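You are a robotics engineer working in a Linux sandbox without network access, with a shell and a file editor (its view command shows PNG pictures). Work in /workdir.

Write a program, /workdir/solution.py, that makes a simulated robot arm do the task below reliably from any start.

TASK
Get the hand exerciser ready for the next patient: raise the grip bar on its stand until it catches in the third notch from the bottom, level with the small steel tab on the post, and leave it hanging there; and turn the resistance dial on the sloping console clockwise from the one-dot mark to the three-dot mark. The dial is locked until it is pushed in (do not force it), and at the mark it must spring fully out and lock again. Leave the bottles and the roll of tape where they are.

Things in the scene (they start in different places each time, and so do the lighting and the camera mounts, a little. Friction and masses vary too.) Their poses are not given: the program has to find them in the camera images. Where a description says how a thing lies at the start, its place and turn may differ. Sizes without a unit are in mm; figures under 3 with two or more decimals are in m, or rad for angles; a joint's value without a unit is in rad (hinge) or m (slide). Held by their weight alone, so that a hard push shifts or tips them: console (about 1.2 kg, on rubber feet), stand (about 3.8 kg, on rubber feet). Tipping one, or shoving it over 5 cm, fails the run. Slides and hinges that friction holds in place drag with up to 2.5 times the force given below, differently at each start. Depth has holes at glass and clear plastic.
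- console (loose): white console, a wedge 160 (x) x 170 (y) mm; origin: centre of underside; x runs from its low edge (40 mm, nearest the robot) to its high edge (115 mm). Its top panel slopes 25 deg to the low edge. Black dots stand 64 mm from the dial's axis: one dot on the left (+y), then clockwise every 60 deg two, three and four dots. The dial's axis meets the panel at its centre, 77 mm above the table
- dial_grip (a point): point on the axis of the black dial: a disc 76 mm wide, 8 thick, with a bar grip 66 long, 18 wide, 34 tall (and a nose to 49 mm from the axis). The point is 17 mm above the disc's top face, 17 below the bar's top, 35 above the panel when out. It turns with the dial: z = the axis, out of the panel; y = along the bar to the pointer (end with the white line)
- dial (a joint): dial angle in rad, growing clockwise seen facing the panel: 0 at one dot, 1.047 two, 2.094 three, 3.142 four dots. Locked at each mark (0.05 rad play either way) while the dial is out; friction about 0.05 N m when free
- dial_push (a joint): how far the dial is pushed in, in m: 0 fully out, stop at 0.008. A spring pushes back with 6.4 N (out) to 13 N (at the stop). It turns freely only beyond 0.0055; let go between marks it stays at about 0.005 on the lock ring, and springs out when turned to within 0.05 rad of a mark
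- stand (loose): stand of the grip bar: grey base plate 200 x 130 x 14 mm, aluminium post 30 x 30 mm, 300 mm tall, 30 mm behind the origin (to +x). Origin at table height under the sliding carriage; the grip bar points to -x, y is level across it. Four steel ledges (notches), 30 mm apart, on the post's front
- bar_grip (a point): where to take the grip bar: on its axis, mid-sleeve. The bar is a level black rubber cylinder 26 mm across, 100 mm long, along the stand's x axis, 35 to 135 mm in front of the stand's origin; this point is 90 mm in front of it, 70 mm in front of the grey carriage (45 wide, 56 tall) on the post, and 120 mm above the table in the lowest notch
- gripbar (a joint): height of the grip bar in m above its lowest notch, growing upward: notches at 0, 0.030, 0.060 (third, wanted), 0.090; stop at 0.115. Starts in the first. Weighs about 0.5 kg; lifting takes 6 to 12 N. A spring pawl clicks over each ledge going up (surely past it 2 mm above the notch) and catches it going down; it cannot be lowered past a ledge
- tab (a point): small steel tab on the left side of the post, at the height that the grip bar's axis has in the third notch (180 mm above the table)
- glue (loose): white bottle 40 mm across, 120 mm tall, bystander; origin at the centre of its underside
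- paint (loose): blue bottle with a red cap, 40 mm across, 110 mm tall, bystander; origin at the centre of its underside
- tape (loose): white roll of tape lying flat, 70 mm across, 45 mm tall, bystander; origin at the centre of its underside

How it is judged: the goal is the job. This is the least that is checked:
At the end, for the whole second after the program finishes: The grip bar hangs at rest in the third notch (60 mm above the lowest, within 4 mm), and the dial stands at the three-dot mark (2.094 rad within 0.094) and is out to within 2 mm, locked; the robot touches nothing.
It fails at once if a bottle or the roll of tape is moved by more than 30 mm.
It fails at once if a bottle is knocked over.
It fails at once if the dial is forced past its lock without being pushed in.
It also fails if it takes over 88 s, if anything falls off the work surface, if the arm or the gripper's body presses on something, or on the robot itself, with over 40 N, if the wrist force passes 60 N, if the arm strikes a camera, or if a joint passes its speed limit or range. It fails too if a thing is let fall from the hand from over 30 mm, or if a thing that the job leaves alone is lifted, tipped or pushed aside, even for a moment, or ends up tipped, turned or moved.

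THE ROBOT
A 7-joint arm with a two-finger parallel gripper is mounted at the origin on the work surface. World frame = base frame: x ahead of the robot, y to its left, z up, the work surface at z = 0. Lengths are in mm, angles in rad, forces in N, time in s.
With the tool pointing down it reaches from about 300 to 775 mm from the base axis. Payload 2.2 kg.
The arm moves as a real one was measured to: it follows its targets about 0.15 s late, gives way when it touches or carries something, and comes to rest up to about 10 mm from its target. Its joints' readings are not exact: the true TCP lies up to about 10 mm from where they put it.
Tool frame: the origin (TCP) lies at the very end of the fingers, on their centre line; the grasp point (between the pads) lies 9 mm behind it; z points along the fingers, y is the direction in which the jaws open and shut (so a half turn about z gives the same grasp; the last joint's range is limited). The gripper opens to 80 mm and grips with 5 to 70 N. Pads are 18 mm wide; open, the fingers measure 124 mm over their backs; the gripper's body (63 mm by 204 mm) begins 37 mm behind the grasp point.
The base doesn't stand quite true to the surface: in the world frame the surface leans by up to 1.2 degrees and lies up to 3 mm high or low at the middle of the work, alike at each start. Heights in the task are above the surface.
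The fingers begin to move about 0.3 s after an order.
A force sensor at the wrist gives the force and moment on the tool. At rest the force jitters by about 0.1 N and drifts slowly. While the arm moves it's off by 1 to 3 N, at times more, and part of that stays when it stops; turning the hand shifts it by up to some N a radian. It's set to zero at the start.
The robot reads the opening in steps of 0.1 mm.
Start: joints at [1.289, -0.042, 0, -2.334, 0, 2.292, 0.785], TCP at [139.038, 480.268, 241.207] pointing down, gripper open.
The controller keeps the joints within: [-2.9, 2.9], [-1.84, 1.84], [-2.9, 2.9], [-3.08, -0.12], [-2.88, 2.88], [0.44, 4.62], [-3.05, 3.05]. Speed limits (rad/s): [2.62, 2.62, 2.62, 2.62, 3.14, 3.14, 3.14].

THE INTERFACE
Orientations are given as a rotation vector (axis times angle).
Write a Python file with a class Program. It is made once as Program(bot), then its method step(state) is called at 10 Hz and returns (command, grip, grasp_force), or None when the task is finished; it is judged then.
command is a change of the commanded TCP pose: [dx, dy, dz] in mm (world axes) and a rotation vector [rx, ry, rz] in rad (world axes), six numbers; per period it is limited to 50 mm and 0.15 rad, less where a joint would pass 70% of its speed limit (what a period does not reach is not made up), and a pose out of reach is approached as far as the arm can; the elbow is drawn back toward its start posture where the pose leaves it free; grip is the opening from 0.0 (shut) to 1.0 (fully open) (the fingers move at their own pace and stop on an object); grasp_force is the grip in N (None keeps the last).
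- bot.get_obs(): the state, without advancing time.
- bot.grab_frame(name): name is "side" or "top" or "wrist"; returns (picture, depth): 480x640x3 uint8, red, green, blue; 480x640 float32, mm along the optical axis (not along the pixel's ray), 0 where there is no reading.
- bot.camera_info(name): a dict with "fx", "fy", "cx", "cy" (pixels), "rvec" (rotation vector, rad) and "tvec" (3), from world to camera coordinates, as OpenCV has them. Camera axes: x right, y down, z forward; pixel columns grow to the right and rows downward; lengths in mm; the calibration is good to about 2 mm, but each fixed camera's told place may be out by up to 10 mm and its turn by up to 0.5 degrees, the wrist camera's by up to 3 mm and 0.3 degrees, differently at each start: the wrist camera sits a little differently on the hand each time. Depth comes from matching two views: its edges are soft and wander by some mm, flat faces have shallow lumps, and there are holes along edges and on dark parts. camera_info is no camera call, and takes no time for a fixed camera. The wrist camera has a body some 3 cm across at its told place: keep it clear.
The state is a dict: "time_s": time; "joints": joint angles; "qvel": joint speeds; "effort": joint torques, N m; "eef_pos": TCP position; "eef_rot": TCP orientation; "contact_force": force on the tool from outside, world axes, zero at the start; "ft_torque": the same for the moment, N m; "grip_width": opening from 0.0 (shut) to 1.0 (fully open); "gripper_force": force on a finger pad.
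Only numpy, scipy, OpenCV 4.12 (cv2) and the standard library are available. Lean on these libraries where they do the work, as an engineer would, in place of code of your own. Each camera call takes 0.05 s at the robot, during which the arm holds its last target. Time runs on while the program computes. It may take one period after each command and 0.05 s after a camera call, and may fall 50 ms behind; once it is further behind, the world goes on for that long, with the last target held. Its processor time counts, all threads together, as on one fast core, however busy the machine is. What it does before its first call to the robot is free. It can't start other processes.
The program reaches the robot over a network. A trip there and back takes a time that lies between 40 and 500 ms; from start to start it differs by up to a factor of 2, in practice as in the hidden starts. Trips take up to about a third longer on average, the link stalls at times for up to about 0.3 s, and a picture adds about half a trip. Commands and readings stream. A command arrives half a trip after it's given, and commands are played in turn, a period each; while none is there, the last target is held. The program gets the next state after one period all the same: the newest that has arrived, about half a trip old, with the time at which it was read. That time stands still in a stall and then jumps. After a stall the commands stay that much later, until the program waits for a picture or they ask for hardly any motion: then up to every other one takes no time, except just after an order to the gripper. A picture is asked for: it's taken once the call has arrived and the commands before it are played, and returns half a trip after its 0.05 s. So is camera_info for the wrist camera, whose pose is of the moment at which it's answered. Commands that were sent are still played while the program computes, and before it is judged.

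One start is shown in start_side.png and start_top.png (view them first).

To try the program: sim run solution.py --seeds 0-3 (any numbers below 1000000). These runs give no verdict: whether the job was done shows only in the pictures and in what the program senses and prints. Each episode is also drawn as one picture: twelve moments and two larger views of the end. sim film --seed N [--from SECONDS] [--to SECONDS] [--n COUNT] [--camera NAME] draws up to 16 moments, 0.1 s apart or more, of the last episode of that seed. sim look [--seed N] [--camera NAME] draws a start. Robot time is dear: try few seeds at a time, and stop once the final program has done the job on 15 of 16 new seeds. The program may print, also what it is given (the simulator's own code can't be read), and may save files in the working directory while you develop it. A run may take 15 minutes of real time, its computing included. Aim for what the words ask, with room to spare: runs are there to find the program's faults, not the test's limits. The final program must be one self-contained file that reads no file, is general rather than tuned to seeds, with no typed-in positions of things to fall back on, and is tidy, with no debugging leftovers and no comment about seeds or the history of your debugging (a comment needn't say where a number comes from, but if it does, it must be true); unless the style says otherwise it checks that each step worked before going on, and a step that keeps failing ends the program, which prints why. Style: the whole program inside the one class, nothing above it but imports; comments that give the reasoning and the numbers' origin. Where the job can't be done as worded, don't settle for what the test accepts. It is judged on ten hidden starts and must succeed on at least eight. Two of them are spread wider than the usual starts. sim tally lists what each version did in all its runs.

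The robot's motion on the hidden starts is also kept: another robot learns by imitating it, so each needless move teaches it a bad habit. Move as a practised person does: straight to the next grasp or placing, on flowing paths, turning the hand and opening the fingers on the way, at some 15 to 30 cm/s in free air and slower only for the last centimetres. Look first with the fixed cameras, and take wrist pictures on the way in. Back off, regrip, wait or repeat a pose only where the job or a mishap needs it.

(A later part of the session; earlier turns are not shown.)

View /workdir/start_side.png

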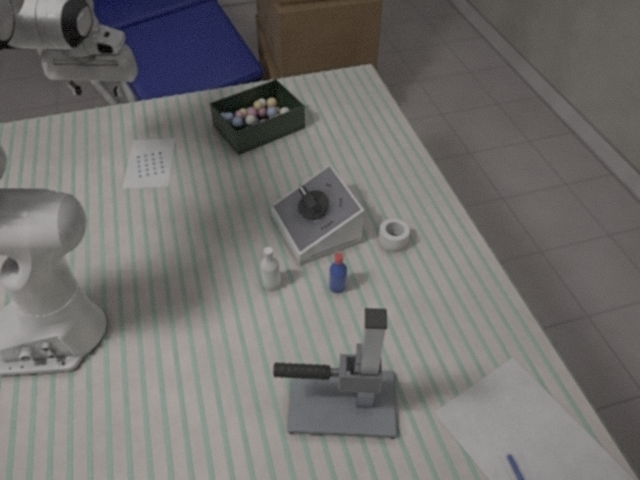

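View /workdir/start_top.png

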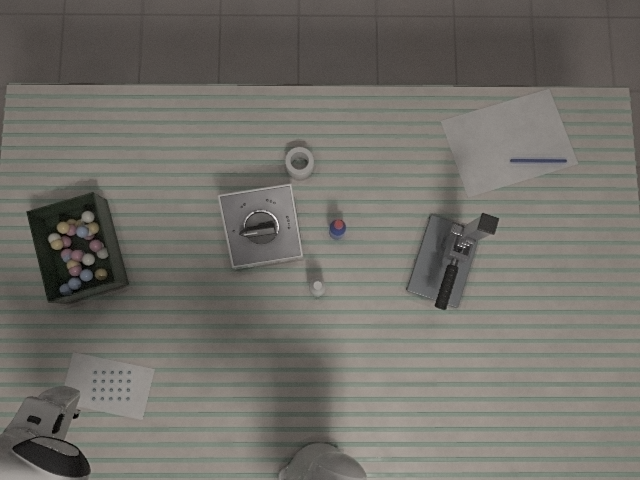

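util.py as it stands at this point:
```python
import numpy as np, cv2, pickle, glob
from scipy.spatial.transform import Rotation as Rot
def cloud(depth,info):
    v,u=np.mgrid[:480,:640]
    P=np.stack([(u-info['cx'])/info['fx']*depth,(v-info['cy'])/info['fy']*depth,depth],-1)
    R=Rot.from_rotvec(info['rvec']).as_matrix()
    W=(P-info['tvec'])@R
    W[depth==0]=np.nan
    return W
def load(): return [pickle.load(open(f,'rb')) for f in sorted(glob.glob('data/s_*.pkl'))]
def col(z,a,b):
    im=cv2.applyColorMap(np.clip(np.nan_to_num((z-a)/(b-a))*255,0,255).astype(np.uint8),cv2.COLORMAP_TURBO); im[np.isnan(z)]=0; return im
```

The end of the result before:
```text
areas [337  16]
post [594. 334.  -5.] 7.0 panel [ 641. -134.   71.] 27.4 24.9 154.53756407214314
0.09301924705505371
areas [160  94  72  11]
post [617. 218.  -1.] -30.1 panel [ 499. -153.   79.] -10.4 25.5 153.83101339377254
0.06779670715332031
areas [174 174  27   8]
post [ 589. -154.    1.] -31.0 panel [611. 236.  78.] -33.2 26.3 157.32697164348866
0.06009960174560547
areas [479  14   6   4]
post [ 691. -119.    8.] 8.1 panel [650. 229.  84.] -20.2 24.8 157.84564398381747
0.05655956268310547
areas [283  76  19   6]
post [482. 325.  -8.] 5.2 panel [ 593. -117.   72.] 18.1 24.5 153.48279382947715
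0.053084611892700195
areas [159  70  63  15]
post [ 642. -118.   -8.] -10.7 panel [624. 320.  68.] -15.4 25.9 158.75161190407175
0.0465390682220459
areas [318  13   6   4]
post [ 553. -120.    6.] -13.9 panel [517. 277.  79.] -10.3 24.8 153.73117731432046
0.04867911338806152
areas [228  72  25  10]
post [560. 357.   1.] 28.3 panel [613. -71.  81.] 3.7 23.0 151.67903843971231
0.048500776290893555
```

```bash
cd /workdir; sim run exp1.py --seeds 1-2; python3 -c "
from util import *
import matplotlib
" ; python3 -c "
from util import *
rows=[]
for f in sorted(glob.glob('data/e1_*')):
  d=pickle.load(open(f,'rb'))
  for tag,(im,dep),a,b,i,c in d['pics']:
    print(tag,a['time_s'],b['time_s'],c['time_s'],a['eef_pos'].round(1),b['eef_pos'].round(1),c['eef_pos'].round(1))
  P=d['pics']
  for k in (0,3):
    dep=P[k+1][1][1]
    W=cloud(dep,P[k+1][4])
    rows.append(np.hstack([P[k+1][1][0][...,::-1],col(W[...,2],-10,200),P[k+2][1][0][...,::-1]]))
cv2.imwrite('m.png',np.vstack(rows))
"
```

View /workdir/m.png

```text
seed 1: ran (23.33 s)
  peaks (forces smoothed over 0.04 s; joint_speed as a share of its limit): {'wrist_N': 1.39, 'joint_speed': 0.72}
  printed:
    areas [337  16]
    post [594. 334.  -5.] 7.0 panel [ 641. -134.   71.] 27.4 24.9 154.53756407214314
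seed 2: ran (23.17 s)
  peaks (forces smoothed over 0.04 s; joint_speed as a share of its limit): {'wrist_N': 1.35, 'joint_speed': 0.22}
  printed:
    areas [174 174  27   8]
    post [ 589. -154.    1.] -31.0 panel [611. 236.  78.] -33.2 26.3 157.32697164348866
seed 1 drawn, picture: /workdir/pics/film_10_1.png
seed 2 drawn, picture: /workdir/pics/film_10_2.png
2 run
dial0 3.175 3.3167 3.375 [557.  261.8 181. ] [562.8 260.1 178.9] [563.8 260.  178.6]
dial1 4.375 4.5167 4.575 [565.  259.9 179. ] [565.1 259.7 179.1] [565.2 259.7 179.1]
dial2 6.075 6.2167 6.275 [575.7 252.4 152.6] [575.7 252.4 152.6] [575.7 252.4 152.6]
bar0 14.4667 14.6083 14.6833 [450.2 -69.5 195.7] [449.8 -73.8 193. ] [450.  -74.3 192.6]
bar1 15.6833 15.8333 15.8917 [450.3 -73.6 193.1] [450.2 -73.5 193.2] [450.2 -73.5 193.2]
bar2 17.3917 17.6583 17.725 [456.  -77.6 164.6] [456.  -77.7 164.6] [456.  -77.7 164.6]
bar0 3.2083 3.3833 3.4667 [426.  313.5 188.6] [431.2 311.6 186.1] [432.1 311.5 185.7]
bar1 4.4667 4.6417 4.7333 [432.9 310.9 185.9] [433.  310.9 185.9] [433.  310.9 185.9]
bar2 6.2333 6.4 6.4833 [443.  312.7 158.1] [443.  312.6 158.1] [443.  312.6 158.1]
dial0 14.6833 14.8583 14.9333 [ 572.3 -119.9  182.3] [ 577.9 -126.6  177.5] [ 579.2 -127.1  176.8]
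dial1 15.9333 16.1083 16.2 [ 584.4 -125.5  171.2] [ 585.  -125.6  171.4] [ 585.2 -125.6  171.5]
dial2 17.6917 17.875 17.95 [ 590.3 -117.3  150.3] [ 590.7 -117.3  149.9] [ 590.8 -117.4  149.8]
Traceback (most recent call last):
  File "<string>", line 3, in <module>
    import matplotlib
ModuleNotFoundError: No module named 'matplotlib'
```

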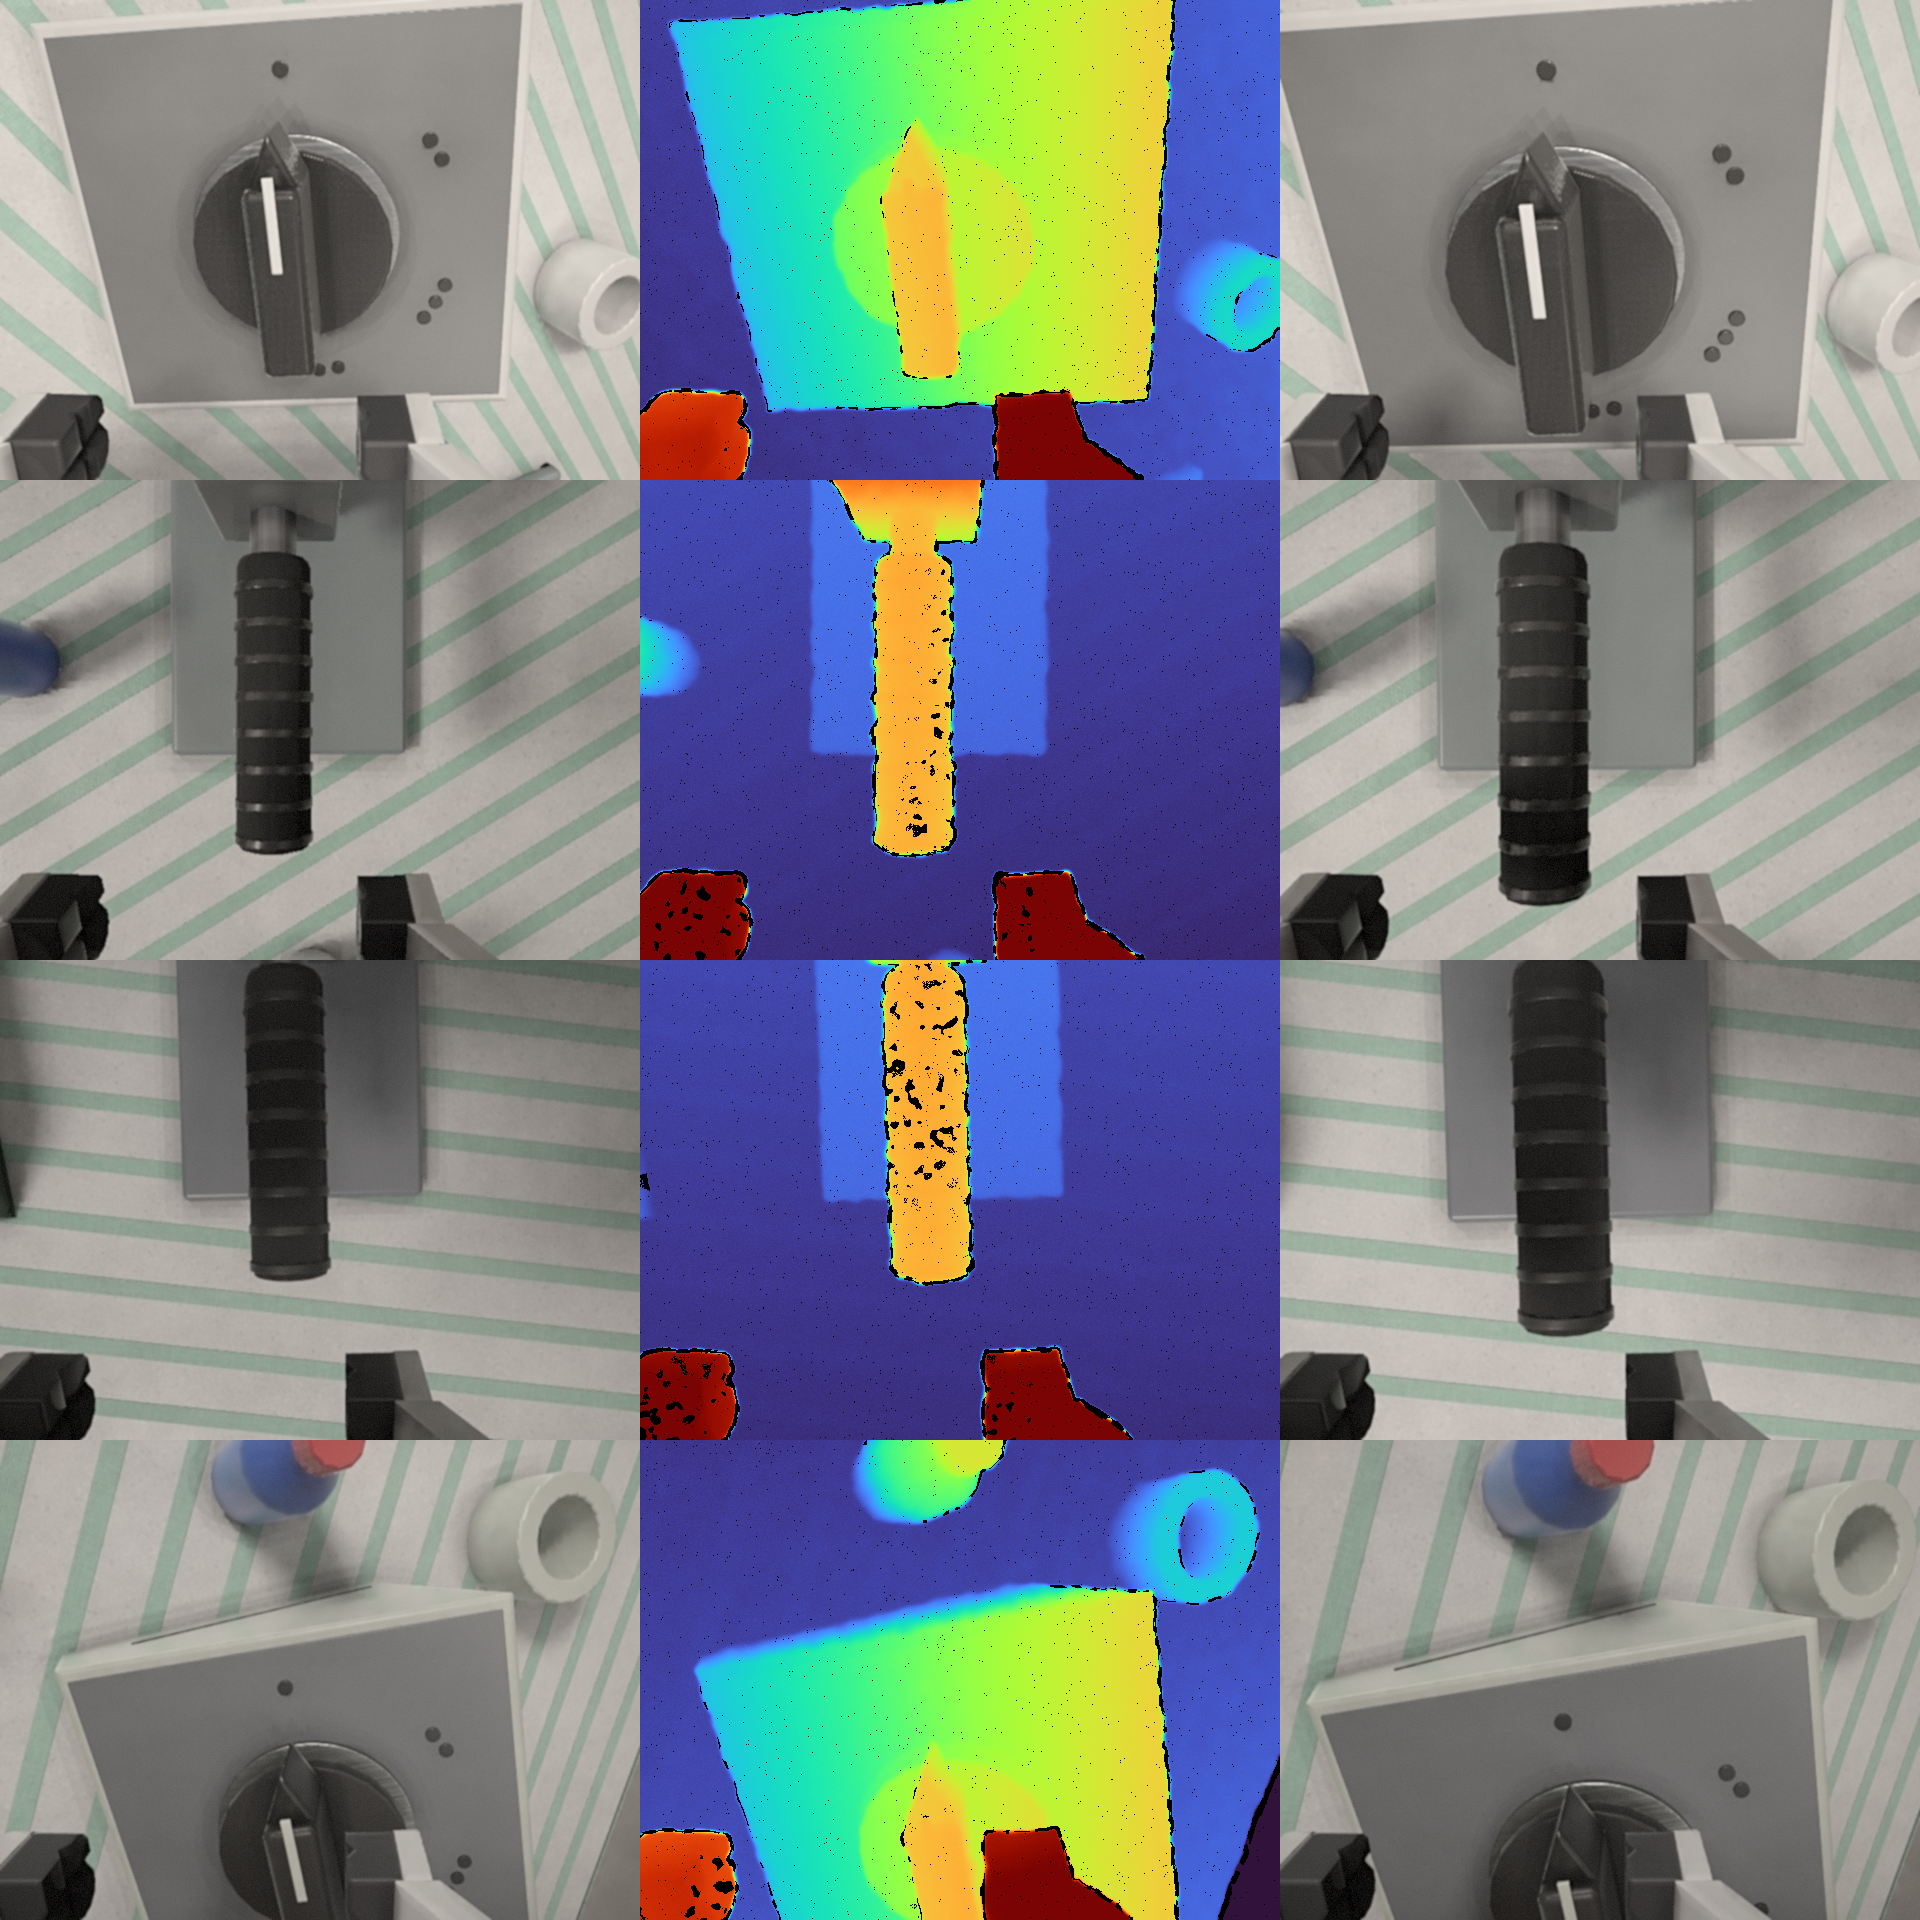

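```bash
cd /workdir; python3 -c "
from util import *
np.set_printoptions(suppress=True,linewidth=200)
for f in sorted(glob.glob('data/e1_*')):
  d=pickle.load(open(f,'rb')); print(f)
  for k,(st,p,r) in enumerate(d['log']):
    if k%(2 if '334' in f or '333' in f else 3)==0: print(k,round(st['time_s'],2),p.round(1),(st['eef_pos']-p).round(1),(Rot.from_rotvec(st['eef_rot'])*Rot.from_rotvec(r).inv()).as_rotvec().round(3),st['joints'].round(2),st['contact_force'].round(1))
"
```

```text
data/e1_-154.pkl
0 0.0 [140.2 478.6 240.6] [-1.4  0.7 -0.1] [0.001 0.001 0.001] [ 1.29 -0.04  0.   -2.34 -0.    2.29  0.79] [0. 0. 0.]
3 0.47 [159.8 468.8 241.2] [-20.6  10.5  -0.6] [0.009 0.019 0.013] [ 1.29 -0.04 -0.   -2.34 -0.    2.29  0.79] [-0.2  0.5 -0.2]
6 0.78 [198.5 449.3 241.4] [-40.2  22.8  -2. ] [0.02  0.046 0.012] [ 1.27 -0.04 -0.02 -2.34 -0.01  2.29  0.78] [-0.4 -0.7  0.7]
9 1.07 [251.  422.9 239.7] [-52.2  31.4  -2.1] [0.025 0.06  0.017] [ 1.23 -0.04 -0.06 -2.35 -0.07  2.29  0.77] [-0.4 -0.8  0.4]
12 1.37 [312.2 392.2 234.6] [-62.1  34.6   2.2] [0.026 0.072 0.023] [ 1.17 -0.05 -0.1  -2.35 -0.14  2.29  0.75] [-0.7 -0.8 -2.1]
15 1.68 [376.8 359.7 225.9] [-67.3  29.4  11.6] [0.024 0.078 0.021] [ 1.09 -0.04 -0.14 -2.35 -0.23  2.3   0.73] [ 0.4  0.2 -0.1]
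18 1.98 [439.8 328.1 213.9] [-70.   25.3  14.6] [0.032 0.076 0.022] [ 1.01 -0.   -0.19 -2.34 -0.31  2.35  0.72] [-1.5  1.  -1.4]
21 2.27 [495.7 299.9 200.4] [-66.1  23.2  16.7] [0.032 0.071 0.018] [ 0.93  0.07 -0.23 -2.29 -0.38  2.41  0.71] [ 1.2 -0.6 -0.3]
24 2.58 [539.6 277.9 188. ] [-53.4  16.9  15.1] [0.027 0.058 0.009] [ 0.87  0.17 -0.26 -2.22 -0.44  2.46  0.71] [-0.2  0.1  1.7]
27 2.88 [566.2 264.5 179.6] [-36.4   9.2  10.5] [ 0.018  0.044 -0.001] [ 0.82  0.26 -0.29 -2.15 -0.48  2.51  0.71] [-0.6  0.3 -0.3]
30 3.17 [571.7 261.8 177.8] [-14.7   0.1   3.1] [ 0.007  0.025 -0.013] [ 0.79  0.32 -0.3  -2.09 -0.49  2.53  0.71] [ 0.3 -0.8  0.2]
33 3.67 [571.7 261.8 177.8] [-7.1 -1.3  1.1] [ 0.002  0.018 -0.014] [ 0.78  0.34 -0.3  -2.07 -0.5   2.53  0.71] [-0.2 -0.5  0.4]
36 3.98 [571.7 261.8 177.8] [-7.  -1.4  1.1] [ 0.001  0.018 -0.012] [ 0.78  0.34 -0.3  -2.07 -0.5   2.53  0.71] [-0.1 -0.2  0.5]
39 4.28 [571.7 261.8 177.8] [-6.8 -1.7  1.2] [-0.001  0.017 -0.011] [ 0.78  0.34 -0.3  -2.07 -0.5   2.53  0.71] [-0.1 -0.2  0.5]
42 4.78 [574.  260.3 172. ] [-8.8 -0.7  7.1] [-0.002  0.016 -0.01 ] [ 0.78  0.34 -0.3  -2.07 -0.5   2.53  0.71] [ 0.4 -0.1  0.4]
45 5.08 [578.6 257.3 160.2] [-12.3   0.1  14.6] [-0.004  0.018 -0.011] [ 0.77  0.35 -0.3  -2.07 -0.51  2.54  0.71] [-0.1 -0.1 -0.2]
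48 5.38 [582.  255.  151.4] [-11.5  -1.1  10.9] [-0.005  0.019 -0.009] [ 0.76  0.38 -0.3  -2.07 -0.51  2.56  0.71] [-0.6  0.6 -0.3]
51 5.67 [582.3 254.8 150.6] [-7.8 -2.8  2.6] [-0.005  0.019 -0.008] [ 0.75  0.41 -0.3  -2.06 -0.51  2.58  0.71] [ 0.1 -0.4 -0.2]
54 5.97 [582.3 254.8 150.6] [-6.6 -2.5  1.9] [-0.005  0.018 -0.008] [ 0.75  0.41 -0.3  -2.06 -0.51  2.58  0.71] [-0.3 -0.   0.4]
57 6.47 [582.3 257.  150.6] [-6.6 -4.6  1.9] [-0.005  0.018 -0.008] [ 0.75  0.41 -0.3  -2.05 -0.51  2.58  0.71] [-0.2 -0.1  0.4]
60 6.78 [582.3 261.3 150.6] [-6.8 -6.9  2.3] [-0.004  0.017 -0.005] [ 0.75  0.41 -0.29 -2.05 -0.51  2.58  0.71] [ 0.1  0.1 -0. ]
63 7.08 [582.3 264.5 150.6] [-6.5 -5.9  2.4] [-0.002  0.016  0.001] [ 0.75  0.41 -0.29 -2.05 -0.51  2.58  0.71] [-0.1 -0.1  0.1]
66 7.37 [582.3 263.8 150.6] [-5.9 -1.9  2.1] [-0.     0.014  0.004] [ 0.75  0.42 -0.28 -2.04 -0.51  2.58  0.71] [-0.5  0.1  0.2]
69 7.67 [582.3 259.8 150.6] [-5.7  2.4  2. ] [-0.     0.014  0.005] [ 0.75  0.42 -0.28 -2.04 -0.51  2.58  0.71] [-0.2 -0.2  0.1]
72 7.97 [582.3 255.9 150.6] [-4.6  3.9  2. ] [-0.     0.014  0.   ] [ 0.75  0.42 -0.28 -2.04 -0.51  2.58  0.71] [-0.5 -0.3  0.5]
75 8.28 [582.6 254.8 150.6] [-3.6  1.7  1.8] [-0.001  0.015 -0.005] [ 0.74  0.42 -0.28 -2.04 -0.51  2.58  0.71] [-0.4 -0.3  0.2]
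78 8.57 [585.8 254.8 150.6] [-6.8  0.7  1.5] [-0.001  0.015 -0.007] [ 0.74  0.42 -0.28 -2.04 -0.51  2.58  0.71] [ 0.  -0.1 -0. ]
81 8.87 [590.1 254.8 150.6] [-10.5  -0.7   1.5] [-0.001  0.015 -0.009] [ 0.74  0.42 -0.28 -2.04 -0.51  2.58  0.71] [-0.1 -0.1  0.5]
84 9.18 [592.3 254.8 150.6] [-9.7 -1.7  2.6] [ 0.     0.012 -0.012] [ 0.73  0.42 -0.28 -2.03 -0.51  2.58  0.71] [-0.1 -0.2 -0.1]
87 9.47 [590.1 254.8 150.6] [-4.9 -1.6  2.1] [-0.001  0.009 -0.013] [ 0.73  0.43 -0.28 -2.03 -0.51  2.58  0.71] [-0.1 -0.1  0.2]
90 9.77 [585.8 254.8 150.6] [-0.5 -1.6  1.9] [-0.001  0.01  -0.013] [ 0.73  0.43 -0.28 -2.03 -0.51  2.58  0.71] [-0.1 -0.1  0.3]
93 10.07 [582.6 254.8 150.6] [ 2.  -1.5  1.2] [-0.001  0.011 -0.013] [ 0.73  0.43 -0.28 -2.03 -0.51  2.58  0.71] [-0.2 -0.4  0.3]
96 10.37 [577.8 254.8 167.5] [  4.7  -1.4 -17.5] [-0.002  0.015 -0.011] [ 0.73  0.43 -0.28 -2.03 -0.51  2.58  0.71] [-0.2 -0.3  0.2]
99 10.68 [559.7 254.8 226.8] [ 24.    2.5 -67. ] [ 0.008  0.003 -0.008] [ 0.74  0.41 -0.28 -2.03 -0.51  2.58  0.71] [ 0.9  0.7 -2.2]
102 10.97 [537.8 254.8 277.9] [ 34.4   7.1 -54.9] [ 0.021 -0.016 -0.011] [ 0.75  0.27 -0.27 -2.06 -0.51  2.49  0.69] [0.3 0.9 1.3]
105 11.28 [523.5 254.8 299.3] [ 22.3   5.5 -22.3] [ 0.022 -0.011 -0.012] [ 0.76  0.13 -0.25 -2.1  -0.51  2.37  0.68] [-0.5  0.8  1.5]
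108 11.57 [521.4 250.6 300.3] [ 7.1  9.2 -3.5] [ 0.015 -0.001  0.008] [ 0.76  0.06 -0.22 -2.13 -0.51  2.32  0.68] [-0.  -0.3  0.2]
111 11.87 [517.2 230.5 298.3] [ 8.3 25.6 -2.2] [-0.021  0.02   0.091] [ 0.76  0.05 -0.22 -2.14 -0.51  2.32  0.68] [ 0.3 -0.3  0.2]
114 12.18 [510.2 197.2 293.7] [12.7 36.8  0.1] [-0.057  0.046  0.16 ] [ 0.72  0.02 -0.22 -2.18 -0.51  2.32  0.73] [ 0.4  0.5 -0.8]
117 12.47 [501.3 154.7 285.2] [13.1 43.5  4.7] [-0.089  0.071  0.2  ] [ 0.67 -0.03 -0.22 -2.24 -0.52  2.32  0.84] [-0.2 -1.5  0.5]
120 12.77 [491.3 106.9 272.4] [14.4 49.4  9.1] [-0.105  0.083  0.233] [ 0.6  -0.09 -0.22 -2.33 -0.53  2.36  0.97] [0.7 0.3 1. ]
123 13.07 [481.   57.9 255.5] [14.  50.6 13.1] [-0.108  0.087  0.244] [ 0.51 -0.14 -0.22 -2.43 -0.54  2.43  1.12] [-0.2  0.1 -0.1]
126 13.38 [471.3  11.4 236.1] [12.3 46.  15. ] [-0.099  0.085  0.229] [ 0.4  -0.18 -0.23 -2.52 -0.55  2.51  1.27] [ 0.8 -0.5 -1.3]
129 13.68 [463.  -28.5 216.7] [ 9.7 39.5 14.9] [-0.084  0.078  0.2  ] [ 0.29 -0.19 -0.24 -2.6  -0.56  2.61  1.4 ] [-0.1 -1.  -0.6]
132 13.97 [456.8 -57.8 200.9] [ 4.4 29.4 14.6] [-0.064  0.063  0.153] [ 0.18 -0.19 -0.24 -2.66 -0.56  2.7   1.5 ] [-0.6 -0.   1. ]
135 14.28 [453.7 -72.7 192.3] [-1.4 15.4 10.5] [-0.039  0.043  0.087] [ 0.1  -0.18 -0.24 -2.7  -0.56  2.77  1.57] [-1.3 -0.2 -0.3]
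138 14.78 [453.5 -73.8 191.7] [-3.3 -0.1  0.9] [-0.014  0.023  0.012] [ 0.03 -0.15 -0.23 -2.71 -0.56  2.83  1.62] [-0.8  0.   0.2]
141 15.08 [453.5 -73.8 191.7] [-3.1  0.2  1.2] [-0.016  0.022  0.012] [ 0.01 -0.15 -0.21 -2.71 -0.56  2.83  1.62] [-1.1 -0.   0.1]
144 15.38 [453.5 -73.8 191.7] [-3.2  0.   1.4] [-0.018  0.021  0.01 ] [-0.01 -0.15 -0.18 -2.71 -0.55  2.83  1.62] [-0.9  0.2  0.1]
147 15.68 [453.7 -73.9 190.9] [-3.5  0.4  2.3] [-0.017  0.02   0.005] [-0.04 -0.15 -0.15 -2.71 -0.54  2.84  1.62] [-0.6  0.1  0.3]
150 16.19 [456.6 -75.6 181.8] [-6.4  2.  10.9] [-0.016  0.019  0.002] [-0.07 -0.15 -0.12 -2.71 -0.54  2.84  1.62] [-0.6  0.1  0.3]
153 16.49 [460.4 -77.9 169.6] [-9.8  3.4 14.6] [-0.011  0.021  0.002] [-0.1  -0.12 -0.1  -2.71 -0.54  2.87  1.62] [-0.5 -1.1 -0.1]
156 16.78 [462.3 -79.1 163.5] [-10.1   2.9   8.3] [-0.003  0.022  0.002] [-0.13 -0.08 -0.08 -2.71 -0.55  2.9   1.63] [-1.5 -0.7 -0.3]
159 17.09 [462.3 -79.1 163.5] [-6.8  1.5  1.2] [-0.004  0.022  0.002] [-0.15 -0.05 -0.07 -2.69 -0.58  2.92  1.66] [-0.6  0.  -0.1]
162 17.39 [462.3 -78.8 163.5] [-6.2  1.2  1.1] [-0.004  0.021  0.002] [-0.16 -0.05 -0.06 -2.69 -0.58  2.92  1.66] [-0.8 -0.1 -0.1]
165 18.02 [462.3 -75.5 163.5] [-6.2 -1.9  1.1] [-0.005  0.021  0.002] [-0.17 -0.05 -0.05 -2.69 -0.58  2.92  1.66] [-0.9 -0.5  0.1]
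168 18.32 [462.3 -71.2 163.5] [-5.7 -2.8  1.1] [-0.004  0.02   0.003] [-0.17 -0.05 -0.03 -2.69 -0.59  2.92  1.67] [-0.4 -0.1  0.4]
171 18.62 [462.3 -69.1 163.5] [-5.1 -0.5  1. ] [-0.004  0.018  0.003] [-0.17 -0.05 -0.02 -2.69 -0.59  2.92  1.69] [-0.7 -0.2  0. ]
174 18.93 [462.3 -71.2 163.5] [-4.8  3.7  1. ] [-0.003  0.017  0.003] [-0.18 -0.05 -0.02 -2.69 -0.6   2.92  1.69] [-0.7 -0.  -0.2]
177 19.22 [462.3 -75.5 163.5] [-5.2  6.   1. ] [-0.003  0.017 -0.001] [-0.18 -0.05 -0.01 -2.69 -0.6   2.92  1.69] [-0.7 -0.3 -0.1]
180 19.52 [462.3 -78.8 163.5] [-5.6  6.5  1. ] [-0.003  0.017 -0.007] [-0.19 -0.05 -0.01 -2.69 -0.6   2.92  1.69] [-0.6 -0.4 -0.2]
183 19.82 [463.3 -79.1 163.5] [-7.2  2.9  1. ] [-0.003  0.017 -0.016] [-0.2  -0.05 -0.01 -2.69 -0.6   2.92  1.69] [-0.6 -0.3  0.1]
186 20.12 [467.3 -79.1 163.5] [-11.1   1.8   1.2] [-0.003  0.016 -0.018] [-0.2  -0.05 -0.01 -2.69 -0.6   2.92  1.69] [-0.6 -0.  -0. ]
189 20.42 [471.2 -79.1 163.5] [-12.2   2.    1.9] [-0.004  0.014 -0.016] [-0.21 -0.04 -0.01 -2.68 -0.6   2.92  1.69] [-1.  -0.3  0.1]
192 20.73 [472.  -79.1 163.5] [-8.3  2.   1.7] [-0.005  0.012 -0.014] [-0.21 -0.03 -0.   -2.67 -0.6   2.92  1.69] [-0.4  0.1 -0.2]
195 21.02 [468.7 -79.1 163.5] [-2.6  1.8  1.3] [-0.005  0.012 -0.013] [-0.21 -0.02 -0.   -2.66 -0.6   2.92  1.69] [-0.6  0.2  0.2]
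198 21.32 [464.4 -79.1 163.5] [1.7 1.7 1.2] [-0.005  0.012 -0.014] [-0.21 -0.02 -0.   -2.66 -0.6   2.92  1.69] [-0.7  0.1 -0. ]
201 21.62 [462.3 -79.1 163.5] [ 2.   1.3 -0.3] [-0.004  0.016 -0.015] [-0.21 -0.02 -0.   -2.67 -0.6   2.92  1.69] [-1.1  0.1 -0. ]
data/e1_334.pkl
0 0.0 [139.7 478.8 240.6] [-1.   0.5 -0.1] [-0.001  0.001  0.004] [ 1.29 -0.04  0.   -2.34  0.    2.29  0.79] [0. 0. 0.]
2 0.41 [147.2 474.7 241.2] [-8.4  4.6 -0.6] [-0.007  0.008  0.032] [ 1.29 -0.04  0.   -2.34  0.    2.29  0.79] [-0.   0.   0.1]
4 0.61 [161.  467.1 241.9] [-20.7  11.6  -1.5] [-0.018  0.021  0.082] [ 1.29 -0.04 -0.   -2.34 -0.    2.29  0.79] [-0.4  0.6 -0.4]
6 0.81 [180.1 456.6 242.4] [-29.6  17.7  -3.3] [-0.035  0.041  0.126] [ 1.28 -0.04 -0.01 -2.34  0.    2.29  0.79] [-0.2  0.1  0.3]
8 1.02 [203.5 443.8 242.1] [-36.2  22.5  -3.5] [-0.05   0.058  0.157] [ 1.26 -0.05 -0.03 -2.35 -0.01  2.3   0.82] [-0.2 -0.4  0.6]
10 1.21 [230.1 429.2 240.6] [-42.7  26.1  -1.5] [-0.057  0.066  0.187] [ 1.23 -0.07 -0.05 -2.38 -0.03  2.33  0.87] [-0.1  0.5 -1.3]
12 1.41 [258.8 413.4 237.6] [-46.4  27.8   1. ] [-0.061  0.07   0.206] [ 1.2  -0.09 -0.06 -2.41 -0.06  2.36  0.93] [ 0.6  0.4 -0.2]
14 1.61 [288.5 397.  232.8] [-48.6  28.6   3.6] [-0.063  0.073  0.217] [ 1.15 -0.1  -0.08 -2.43 -0.09  2.4   0.99] [-1.7  2.7 -1.5]
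16 1.82 [318.3 380.7 226.5] [-48.   27.6   6.1] [-0.063  0.072  0.216] [ 1.1  -0.1  -0.1  -2.46 -0.13  2.46  1.07] [-0.2  1.3  0.9]
18 2.01 [347.  364.9 219. ] [-49.   26.   10.4] [-0.062  0.072  0.216] [ 1.05 -0.1  -0.12 -2.48 -0.17  2.51  1.15] [-0.6 -0.3 -0.7]
20 2.21 [373.6 350.3 210.6] [-48.4  21.7  15.5] [-0.056  0.067  0.205] [ 1.   -0.1  -0.13 -2.5  -0.22  2.56  1.24] [ 0.3  1.6 -0.7]
22 2.42 [397.  337.4 202.3] [-44.   17.6  16.5] [-0.051  0.06   0.181] [ 0.95 -0.07 -0.14 -2.5  -0.27  2.62  1.33] [-0.8 -1.4  1. ]
24 2.61 [416.1 326.9 194.7] [-40.3  13.8  14.4] [-0.046  0.055  0.158] [ 0.9  -0.04 -0.15 -2.5  -0.31  2.67  1.42] [-1.3  0.2  1.3]
26 2.81 [429.9 319.4 188.8] [-33.3   9.   12.3] [-0.038  0.047  0.124] [ 0.86 -0.01 -0.17 -2.49 -0.36  2.72  1.51] [-1.6 -0.5  1. ]
28 3.01 [437.3 315.3 185.6] [-23.4   3.9   8.7] [-0.03   0.036  0.081] [ 0.83  0.03 -0.17 -2.48 -0.4   2.75  1.58] [-2.3  0.1 -0.4]
30 3.21 [438.3 314.7 185.1] [-12.4  -1.2   3.5] [-0.021  0.026  0.035] [ 0.82  0.06 -0.18 -2.47 -0.43  2.77  1.64] [-0.3 -0.4 -1.8]
32 3.67 [438.3 314.7 185.1] [-6.  -3.1  0.8] [-0.014  0.019  0.003] [ 0.81  0.07 -0.18 -2.46 -0.44  2.78  1.68] [-1.4  0.3 -0.4]
34 3.87 [438.3 314.7 185.1] [-5.9 -3.2  0.8] [-0.014  0.018  0.003] [ 0.81  0.07 -0.18 -2.46 -0.44  2.78  1.68] [-1.5  0.3 -0.6]
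36 4.07 [438.3 314.7 185.1] [-5.5 -3.7  0.8] [-0.015  0.018  0.002] [ 0.8   0.07 -0.18 -2.46 -0.45  2.78  1.68] [-1.3  0.5 -0.3]
38 4.27 [438.3 314.7 185.1] [-5.3 -3.9  0.9] [-0.015  0.017  0.002] [ 0.8   0.07 -0.18 -2.46 -0.45  2.78  1.68] [-1.5  0.1 -0.3]
40 4.47 [438.6 314.8 184.3] [-5.7 -3.9  1.6] [-0.015  0.017  0.002] [ 0.79  0.07 -0.17 -2.46 -0.45  2.78  1.68] [-1.6  0.3 -0.5]
42 4.93 [440.5 315.  179. ] [-7.5 -4.1  6.9] [-0.015  0.017  0.002] [ 0.79  0.07 -0.16 -2.46 -0.45  2.78  1.69] [-1.7  0.3 -0.4]
44 5.12 [443.4 315.4 171. ] [-10.2  -4.8  13.8] [-0.015  0.017  0.002] [ 0.78  0.07 -0.16 -2.46 -0.45  2.78  1.69] [-1.3 -0.   0.3]
46 5.33 [446.3 315.7 163. ] [-11.4  -5.7  15.4] [-0.016  0.017  0.002] [ 0.78  0.09 -0.16 -2.45 -0.46  2.8   1.69] [-2.1 -0.2 -0.2]
48 5.53 [448.2 316.  157.7] [-10.5  -5.6  12.3] [-0.017  0.017  0.002] [ 0.77  0.12 -0.16 -2.45 -0.47  2.82  1.7 ] [-1.  -0.1  0.3]
50 5.73 [448.5 316.  156.9] [-7.9 -4.6  5. ] [-0.017  0.017  0.001] [ 0.77  0.14 -0.16 -2.44 -0.48  2.83  1.71] [-1.8  0.7 -0.3]
52 5.92 [448.5 316.  156.9] [-6.1 -3.8  1.2] [-0.017  0.017  0.001] [ 0.77  0.16 -0.16 -2.43 -0.49  2.84  1.72] [-1.8  0.4 -0.8]
54 6.12 [448.5 316.  156.9] [-5.6 -3.4  1.1] [-0.017  0.016  0.001] [ 0.77  0.16 -0.16 -2.43 -0.49  2.84  1.72] [-1.5  0.2 -0.3]
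56 6.58 [448.5 317.  156.9] [-5.5 -4.4  1.2] [-0.017  0.016  0.001] [ 0.77  0.16 -0.16 -2.43 -0.49  2.84  1.72] [-1.9  0.2 -0.1]
58 6.78 [448.5 319.5 156.9] [-5.5 -6.8  1.2] [-0.016  0.016  0.001] [ 0.77  0.16 -0.16 -2.43 -0.49  2.84  1.72] [-1.8  0.1 -0.3]
60 6.98 [448.5 322.5 156.9] [-4.9 -9.4  1.8] [-0.016  0.015  0.001] [ 0.77  0.16 -0.16 -2.43 -0.49  2.84  1.72] [-1.5  0.  -0.3]
62 7.18 [448.5 325.  156.9] [ -4.4 -10.1   2.1] [-0.014  0.014  0.002] [ 0.77  0.16 -0.16 -2.42 -0.49  2.84  1.72] [-2.   0.1 -0.6]
64 7.38 [448.5 326.  156.9] [-4.2 -8.1  2. ] [-0.012  0.013  0.002] [ 0.77  0.17 -0.16 -2.42 -0.49  2.84  1.72] [-1.8 -0.2 -0. ]
66 7.58 [448.5 325.  156.9] [-3.9 -5.1  1.8] [-0.011  0.012  0.003] [ 0.77  0.17 -0.15 -2.41 -0.49  2.84  1.73] [-1.7 -0.  -0.2]
68 7.78 [448.5 322.5 156.9] [-3.8 -2.   1.6] [-0.011  0.012  0.003] [ 0.77  0.17 -0.15 -2.41 -0.49  2.84  1.73] [-1.3 -0.  -0.2]
70 7.98 [448.5 319.5 156.9] [-3.8  1.   1.6] [-0.011  0.012  0.003] [ 0.77  0.17 -0.15 -2.41 -0.49  2.84  1.73] [-1.4 -0.2 -0.1]
72 8.18 [448.5 317.  156.9] [-3.5  3.1  1.6] [-0.011  0.012  0.002] [ 0.77  0.17 -0.16 -2.41 -0.49  2.84  1.73] [-1.5  0.1  0. ]
74 8.38 [448.5 316.  156.9] [-2.4  1.9  1.3] [-0.012  0.012 -0.002] [ 0.77  0.17 -0.16 -2.41 -0.49  2.84  1.73] [-1.6 -0.1  0.5]
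76 8.57 [449.5 316.  156.9] [-3.3  0.1  0.5] [-0.014  0.014 -0.005] [ 0.77  0.17 -0.16 -2.41 -0.49  2.84  1.73] [-1.4  0.  -0.4]
78 8.78 [452.  316.  156.9] [-5.7 -0.4  0.4] [-0.014  0.014 -0.005] [ 0.77  0.17 -0.16 -2.41 -0.49  2.84  1.73] [-1.6  0.1 -0.3]
80 8.98 [455.  316.  156.9] [-8.3 -1.   0.4] [-0.014  0.014 -0.007] [ 0.77  0.17 -0.16 -2.41 -0.49  2.84  1.73] [-1.8  0.1 -0.3]
82 9.18 [457.5 316.  156.9] [-10.   -2.    0.5] [-0.015  0.014 -0.009] [ 0.77  0.17 -0.17 -2.41 -0.49  2.84  1.73] [-1.4 -0.  -0.2]
84 9.38 [458.5 316.  156.9] [-9.  -2.6  1.6] [-0.013  0.011 -0.012] [ 0.77  0.17 -0.17 -2.41 -0.49  2.84  1.73] [-1.9 -0.5 -0.2]
86 9.58 [457.5 316.  156.9] [-6.  -2.8  2. ] [-0.012  0.01  -0.014] [ 0.76  0.17 -0.17 -2.41 -0.49  2.84  1.73] [-1.6  0.4  0.1]
88 9.78 [455.  316.  156.9] [-3.  -2.7  1.5] [-0.013  0.01  -0.014] [ 0.76  0.18 -0.17 -2.41 -0.49  2.84  1.73] [-1.5 -0.  -0.1]
90 9.98 [452.  316.  156.9] [-0.1 -2.7  1.5] [-0.013  0.01  -0.014] [ 0.76  0.18 -0.17 -2.41 -0.49  2.84  1.73] [-1.6  0.2 -0.1]
92 10.18 [449.5 316.  156.9] [ 2.4 -2.7  1.5] [-0.013  0.01  -0.014] [ 0.76  0.18 -0.17 -2.41 -0.49  2.84  1.73] [-1.6  0.2  0.1]
94 10.38 [448.5 316.  156.9] [ 2.2 -3.   0.4] [-0.014  0.012 -0.013] [ 0.76  0.18 -0.17 -2.41 -0.49  2.84  1.73] [-1.2 -0.2 -0.1]
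96 10.57 [444.1 316.  173.8] [  4.8  -2.4 -17.4] [-0.016  0.014 -0.011] [ 0.77  0.18 -0.17 -2.41 -0.49  2.84  1.73] [-1.6  0.2 -0.5]
98 10.78 [433.  316.  211.9] [ 15.5  -1.8 -55.3] [-0.015  0.013 -0.009] [ 0.77  0.18 -0.17 -2.41 -0.49  2.84  1.73] [-1.3  0.7 -1.3]
100 10.97 [418.5 316.  252.9] [ 31.2   4.6 -77. ] [ 0.005 -0.009 -0.004] [ 0.77  0.14 -0.16 -2.41 -0.49  2.83  1.73] [-0.3 -0.2 -0.1]
102 11.18 [404.1 316.  284.2] [ 37.    7.8 -61.9] [ 0.009 -0.024 -0.005] [ 0.77  0.02 -0.14 -2.42 -0.46  2.74  1.7 ] [-1.7  0.5  0.5]
104 11.38 [393.  316.  301.6] [ 31.1   6.4 -37.9] [ 0.007 -0.024 -0.006] [ 0.78 -0.1  -0.11 -2.44 -0.42  2.63  1.68] [-1.1  0.5  1.3]
106 11.58 [388.5 316.  306.9] [ 18.6   4.2 -15.5] [ 0.005 -0.021 -0.007] [ 0.78 -0.19 -0.08 -2.45 -0.39  2.55  1.66] [-2.5  0.2  0.4]
108 11.78 [391.2 310.  306.2] [ 5.7  9.5 -3.4] [ 0.011 -0.015 -0.029] [ 0.78 -0.23 -0.07 -2.46 -0.38  2.51  1.66] [-1.7  0.1  0. ]
110 11.98 [398.8 293.1 304.2] [-5.6 25.6  0.2] [ 0.03  -0.002 -0.089] [ 0.78 -0.24 -0.06 -2.47 -0.37  2.5   1.65] [-1.3 -0.5 -0.1]
112 12.18 [410.5 267.  300.6] [-14.   43.4   1. ] [ 0.043  0.014 -0.162] [ 0.77 -0.24 -0.06 -2.48 -0.37  2.5   1.61] [-2.3  1.1  0.1]
114 12.38 [425.6 233.3 295.2] [-19.8  54.2   3.7] [ 0.047  0.034 -0.233] [ 0.74 -0.25 -0.09 -2.49 -0.37  2.5   1.5 ] [-1.6 -0.6 -0.6]
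116 12.58 [443.4 193.8 287.7] [-24.4  62.    7.3] [ 0.058  0.05  -0.285] [ 0.72 -0.27 -0.14 -2.53 -0.37  2.53  1.32] [-0.6  1.  -0. ]
118 12.78 [463.  150.1 278.1] [-28.6  70.4  10.7] [ 0.075  0.061 -0.331] [ 0.69 -0.29 -0.2  -2.56 -0.37  2.58  1.11] [-1.8 -0.9  1.7]
120 12.97 [483.7 103.9 266.4] [-31.4  74.2  14.6] [ 0.085  0.065 -0.356] [ 0.66 -0.29 -0.29 -2.6  -0.37  2.65  0.85] [-0.1  0.3  1.7]
122 13.18 [504.9  56.8 252.8] [-35.3  72.6  20.8] [ 0.088  0.061 -0.358] [ 0.65 -0.29 -0.4  -2.62 -0.36  2.72  0.53] [-0.6  1.7  1.3]
124 13.38 [525.6  10.6 237.8] [-40.2  71.3  26.6] [ 0.099  0.063 -0.366] [ 0.66 -0.27 -0.53 -2.63 -0.28  2.78  0.17] [-0.3  1.5  0.7]
126 13.58 [545.2 -33.1 222.2] [-43.6  67.5  25.9] [ 0.106  0.067 -0.347] [ 0.75 -0.22 -0.73 -2.62 -0.13  2.84 -0.26] [-2.3 -0.9 -0.2]
128 13.78 [563.  -72.6 206.8] [-46.4  72.   27.1] [ 0.123  0.077 -0.346] [ 0.93 -0.17 -0.96 -2.57  0.1   2.86 -0.68] [ 0.6 -1.4  1. ]
130 13.97 [ 578.1 -106.2  192.7] [-51.9  78.6  24.9] [ 0.148  0.084 -0.365] [ 1.13 -0.08 -1.19 -2.52  0.45  2.84 -1.13] [-0.6  0.5 -0.4]
132 14.18 [ 589.8 -132.4  181.2] [-45.8  76.6  36.1] [ 0.133  0.054 -0.352] [ 1.1   0.08 -1.19 -2.43  0.79  2.75 -1.56] [ 2.8 -0.6  3.1]
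134 14.38 [ 597.4 -149.3  173.5] [-38.6  64.3  33. ] [ 0.081  0.047 -0.304] [ 0.89  0.21 -1.04 -2.34  0.92  2.67 -1.81] [-0.5 -0.   1.9]
136 14.58 [ 600.1 -155.3  170.7] [-32.1  43.6  16.9] [ 0.034  0.054 -0.231] [ 0.7   0.29 -0.9  -2.28  0.97  2.63 -1.99] [-0.6  1.2 -0.5]
138 15.03 [ 600.1 -155.3  170.7] [-19.8  28.1   5.8] [ 0.016  0.043 -0.151] [ 0.51  0.33 -0.74 -2.22  0.98  2.61 -2.1 ] [ 0.3 -0.2  0.3]
140 15.24 [ 600.1 -155.3  170.7] [-18.7  30.2   4.8] [ 0.02   0.043 -0.147] [ 0.49  0.33 -0.72 -2.21  0.98  2.61 -2.1 ] [0.2 0.6 0. ]
142 15.44 [ 600.1 -155.3  170.7] [-17.7  30.    1.3] [ 0.025  0.049 -0.139] [ 0.44  0.33 -0.67 -2.21  0.96  2.61 -2.1 ] [0.2 0.2 0.8]
144 15.63 [ 600.1 -155.3  170.7] [-17.   29.4  -0.7] [ 0.028  0.053 -0.127] [ 0.38  0.32 -0.62 -2.2   0.94  2.61 -2.1 ] [-0.1  0.2 -0.1]
146 15.84 [ 600.1 -155.3  170.7] [-16.1  29.6   0.1] [ 0.03   0.051 -0.121] [ 0.33  0.31 -0.56 -2.2   0.92  2.62 -2.09] [-0.1  0.3  0.1]
148 16.29 [ 601.2 -154.7  167.9] [-15.9  28.9   3.9] [ 0.034  0.049 -0.119] [ 0.24  0.3  -0.47 -2.2   0.88  2.64 -2.07] [0.  0.6 0.4]
150 16.49 [ 604.  -153.2  161.2] [-18.3  28.1  10.5] [ 0.034  0.049 -0.118] [ 0.23  0.29 -0.46 -2.2   0.87  2.64 -2.07] [-0.3  0.4  0.3]
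152 16.7 [ 607.4 -151.5  153.1] [-20.8  28.5  16.1] [ 0.038  0.047 -0.117] [ 0.18  0.29 -0.41 -2.2   0.87  2.65 -2.07] [0.  0.5 0.3]
154 16.89 [ 610.2 -150.   146.4] [-23.2  29.8  19.5] [ 0.043  0.046 -0.118] [ 0.14  0.3  -0.36 -2.2   0.87  2.67 -2.07] [0.5 0.4 0.4]
156 17.1 [ 611.3 -149.4  143.6] [-23.9  31.6  14.8] [ 0.043  0.048 -0.119] [ 0.1   0.31 -0.3  -2.2   0.87  2.68 -2.07] [0.  0.8 0. ]
158 17.29 [ 611.3 -149.4  143.6] [-23.   33.    8.5] [ 0.041  0.049 -0.121] [ 0.06  0.32 -0.26 -2.2   0.87  2.7  -2.07] [ 0.3  0.1 -0.1]
160 17.49 [ 611.3 -149.4  143.6] [-21.6  32.6   7.1] [ 0.04   0.046 -0.118] [ 0.02  0.32 -0.22 -2.2   0.86  2.71 -2.07] [0.4 0.3 0.2]
162 17.69 [ 611.3 -149.1  143.6] [-21.1  31.8   6.7] [ 0.039  0.046 -0.117] [-0.01  0.32 -0.19 -2.2   0.84  2.72 -2.06] [0.2 0.8 0. ]
164 18.14 [ 611.3 -147.3  143.6] [-20.5  29.7   6.1] [ 0.04   0.047 -0.117] [-0.05  0.32 -0.15 -2.2   0.82  2.73 -2.04] [0.1 0.4 0.2]
166 18.35 [ 611.3 -144.4  143.6] [-19.8  28.    6.1] [ 0.039  0.047 -0.117] [-0.06  0.32 -0.13 -2.2   0.81  2.73 -2.04] [0.3 0.5 0.5]
168 18.55 [ 611.3 -141.6  143.6] [-18.8  27.3   6. ] [ 0.04   0.047 -0.116] [-0.08  0.32 -0.11 -2.2   0.8   2.74 -2.02] [-0.2  0.4  0.6]
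170 18.75 [ 611.3 -139.7  143.6] [-17.6  28.2   6.2] [ 0.04   0.047 -0.116] [-0.1   0.32 -0.08 -2.2   0.78  2.74 -2.01] [0.1 0.2 0.7]
172 18.95 [ 611.3 -139.7  143.6] [-16.7  30.6   6.1] [ 0.041  0.047 -0.116] [-0.12  0.32 -0.06 -2.2   0.77  2.75 -2.  ] [0.4 0.3 0.1]
174 19.14 [ 611.3 -141.6  143.6] [-16.6  33.5   5.8] [ 0.041  0.047 -0.116] [-0.14  0.32 -0.04 -2.2   0.76  2.75 -1.99] [0.2 0.1 0.2]
176 19.34 [ 611.3 -144.4  143.6] [-16.6  35.4   5.7] [ 0.04   0.047 -0.117] [-0.16  0.32 -0.02 -2.2   0.75  2.76 -1.98] [0.1 0.5 0. ]
178 19.54 [ 611.3 -147.3  143.6] [-17.   35.7   5.8] [ 0.04   0.048 -0.117] [-0.18  0.32 -0.01 -2.2   0.74  2.76 -1.98] [ 0.  -0.2  0. ]
180 19.74 [ 611.3 -149.1  143.6] [-17.5  34.6   5.8] [ 0.04   0.048 -0.117] [-0.2   0.32  0.01 -2.2   0.73  2.76 -1.98] [-0.2  0.1  0.3]
182 19.95 [ 611.6 -149.4  143.6] [-18.2  32.3   5.9] [ 0.039  0.048 -0.117] [-0.22  0.32  0.03 -2.2   0.72  2.76 -1.98] [0.1 0.4 0.2]
184 20.14 [ 613.5 -149.4  143.6] [-20.2  31.2   6.1] [ 0.04   0.048 -0.117] [-0.24  0.32  0.04 -2.2   0.71  2.76 -1.97] [-0.1  0.4  0.2]
186 20.35 [ 616.3 -149.4  143.6] [-22.6  31.5   6.4] [ 0.039  0.048 -0.117] [-0.25  0.32  0.05 -2.2   0.7   2.76 -1.96] [0.2 0.4 0. ]
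188 20.54 [ 619.2 -149.4  143.6] [-25.   31.8   6.8] [ 0.038  0.049 -0.117] [-0.26  0.32  0.07 -2.2   0.69  2.76 -1.96] [0.3 0.6 0.4]
190 20.75 [ 621.  -149.4  143.6] [-25.8  32.2   7.8] [ 0.037  0.049 -0.117] [-0.27  0.32  0.08 -2.2   0.68  2.77 -1.94] [-0.1  0.3  0.2]
192 20.94 [ 621.  -149.4  143.6] [-23.8  32.3   8.6] [ 0.036  0.049 -0.117] [-0.28  0.32  0.09 -2.2   0.67  2.77 -1.93] [0.  0.4 0.1]
194 21.15 [ 619.2 -149.4  143.6] [-20.4  32.2   8. ] [ 0.036  0.05  -0.117] [-0.29  0.33  0.1  -2.19  0.65  2.77 -1.92] [ 0.3  0.3 -0.2]
196 21.35 [ 616.3 -149.4  143.6] [-17.4  32.    7.9] [ 0.037  0.05  -0.117] [-0.3   0.33  0.11 -2.19  0.65  2.77 -1.92] [0.1 0.5 0.1]
198 21.54 [ 613.5 -149.4  143.6] [-14.6  31.6   8.1] [ 0.039  0.049 -0.117] [-0.31  0.33  0.12 -2.19  0.65  2.77 -1.92] [0.2 0.5 0.3]
200 21.75 [ 611.6 -149.4  143.6] [-14.   31.2   7.1] [ 0.041  0.05  -0.118] [-0.33  0.33  0.13 -2.19  0.65  2.77 -1.92] [0.1 0.2 0.4]
```

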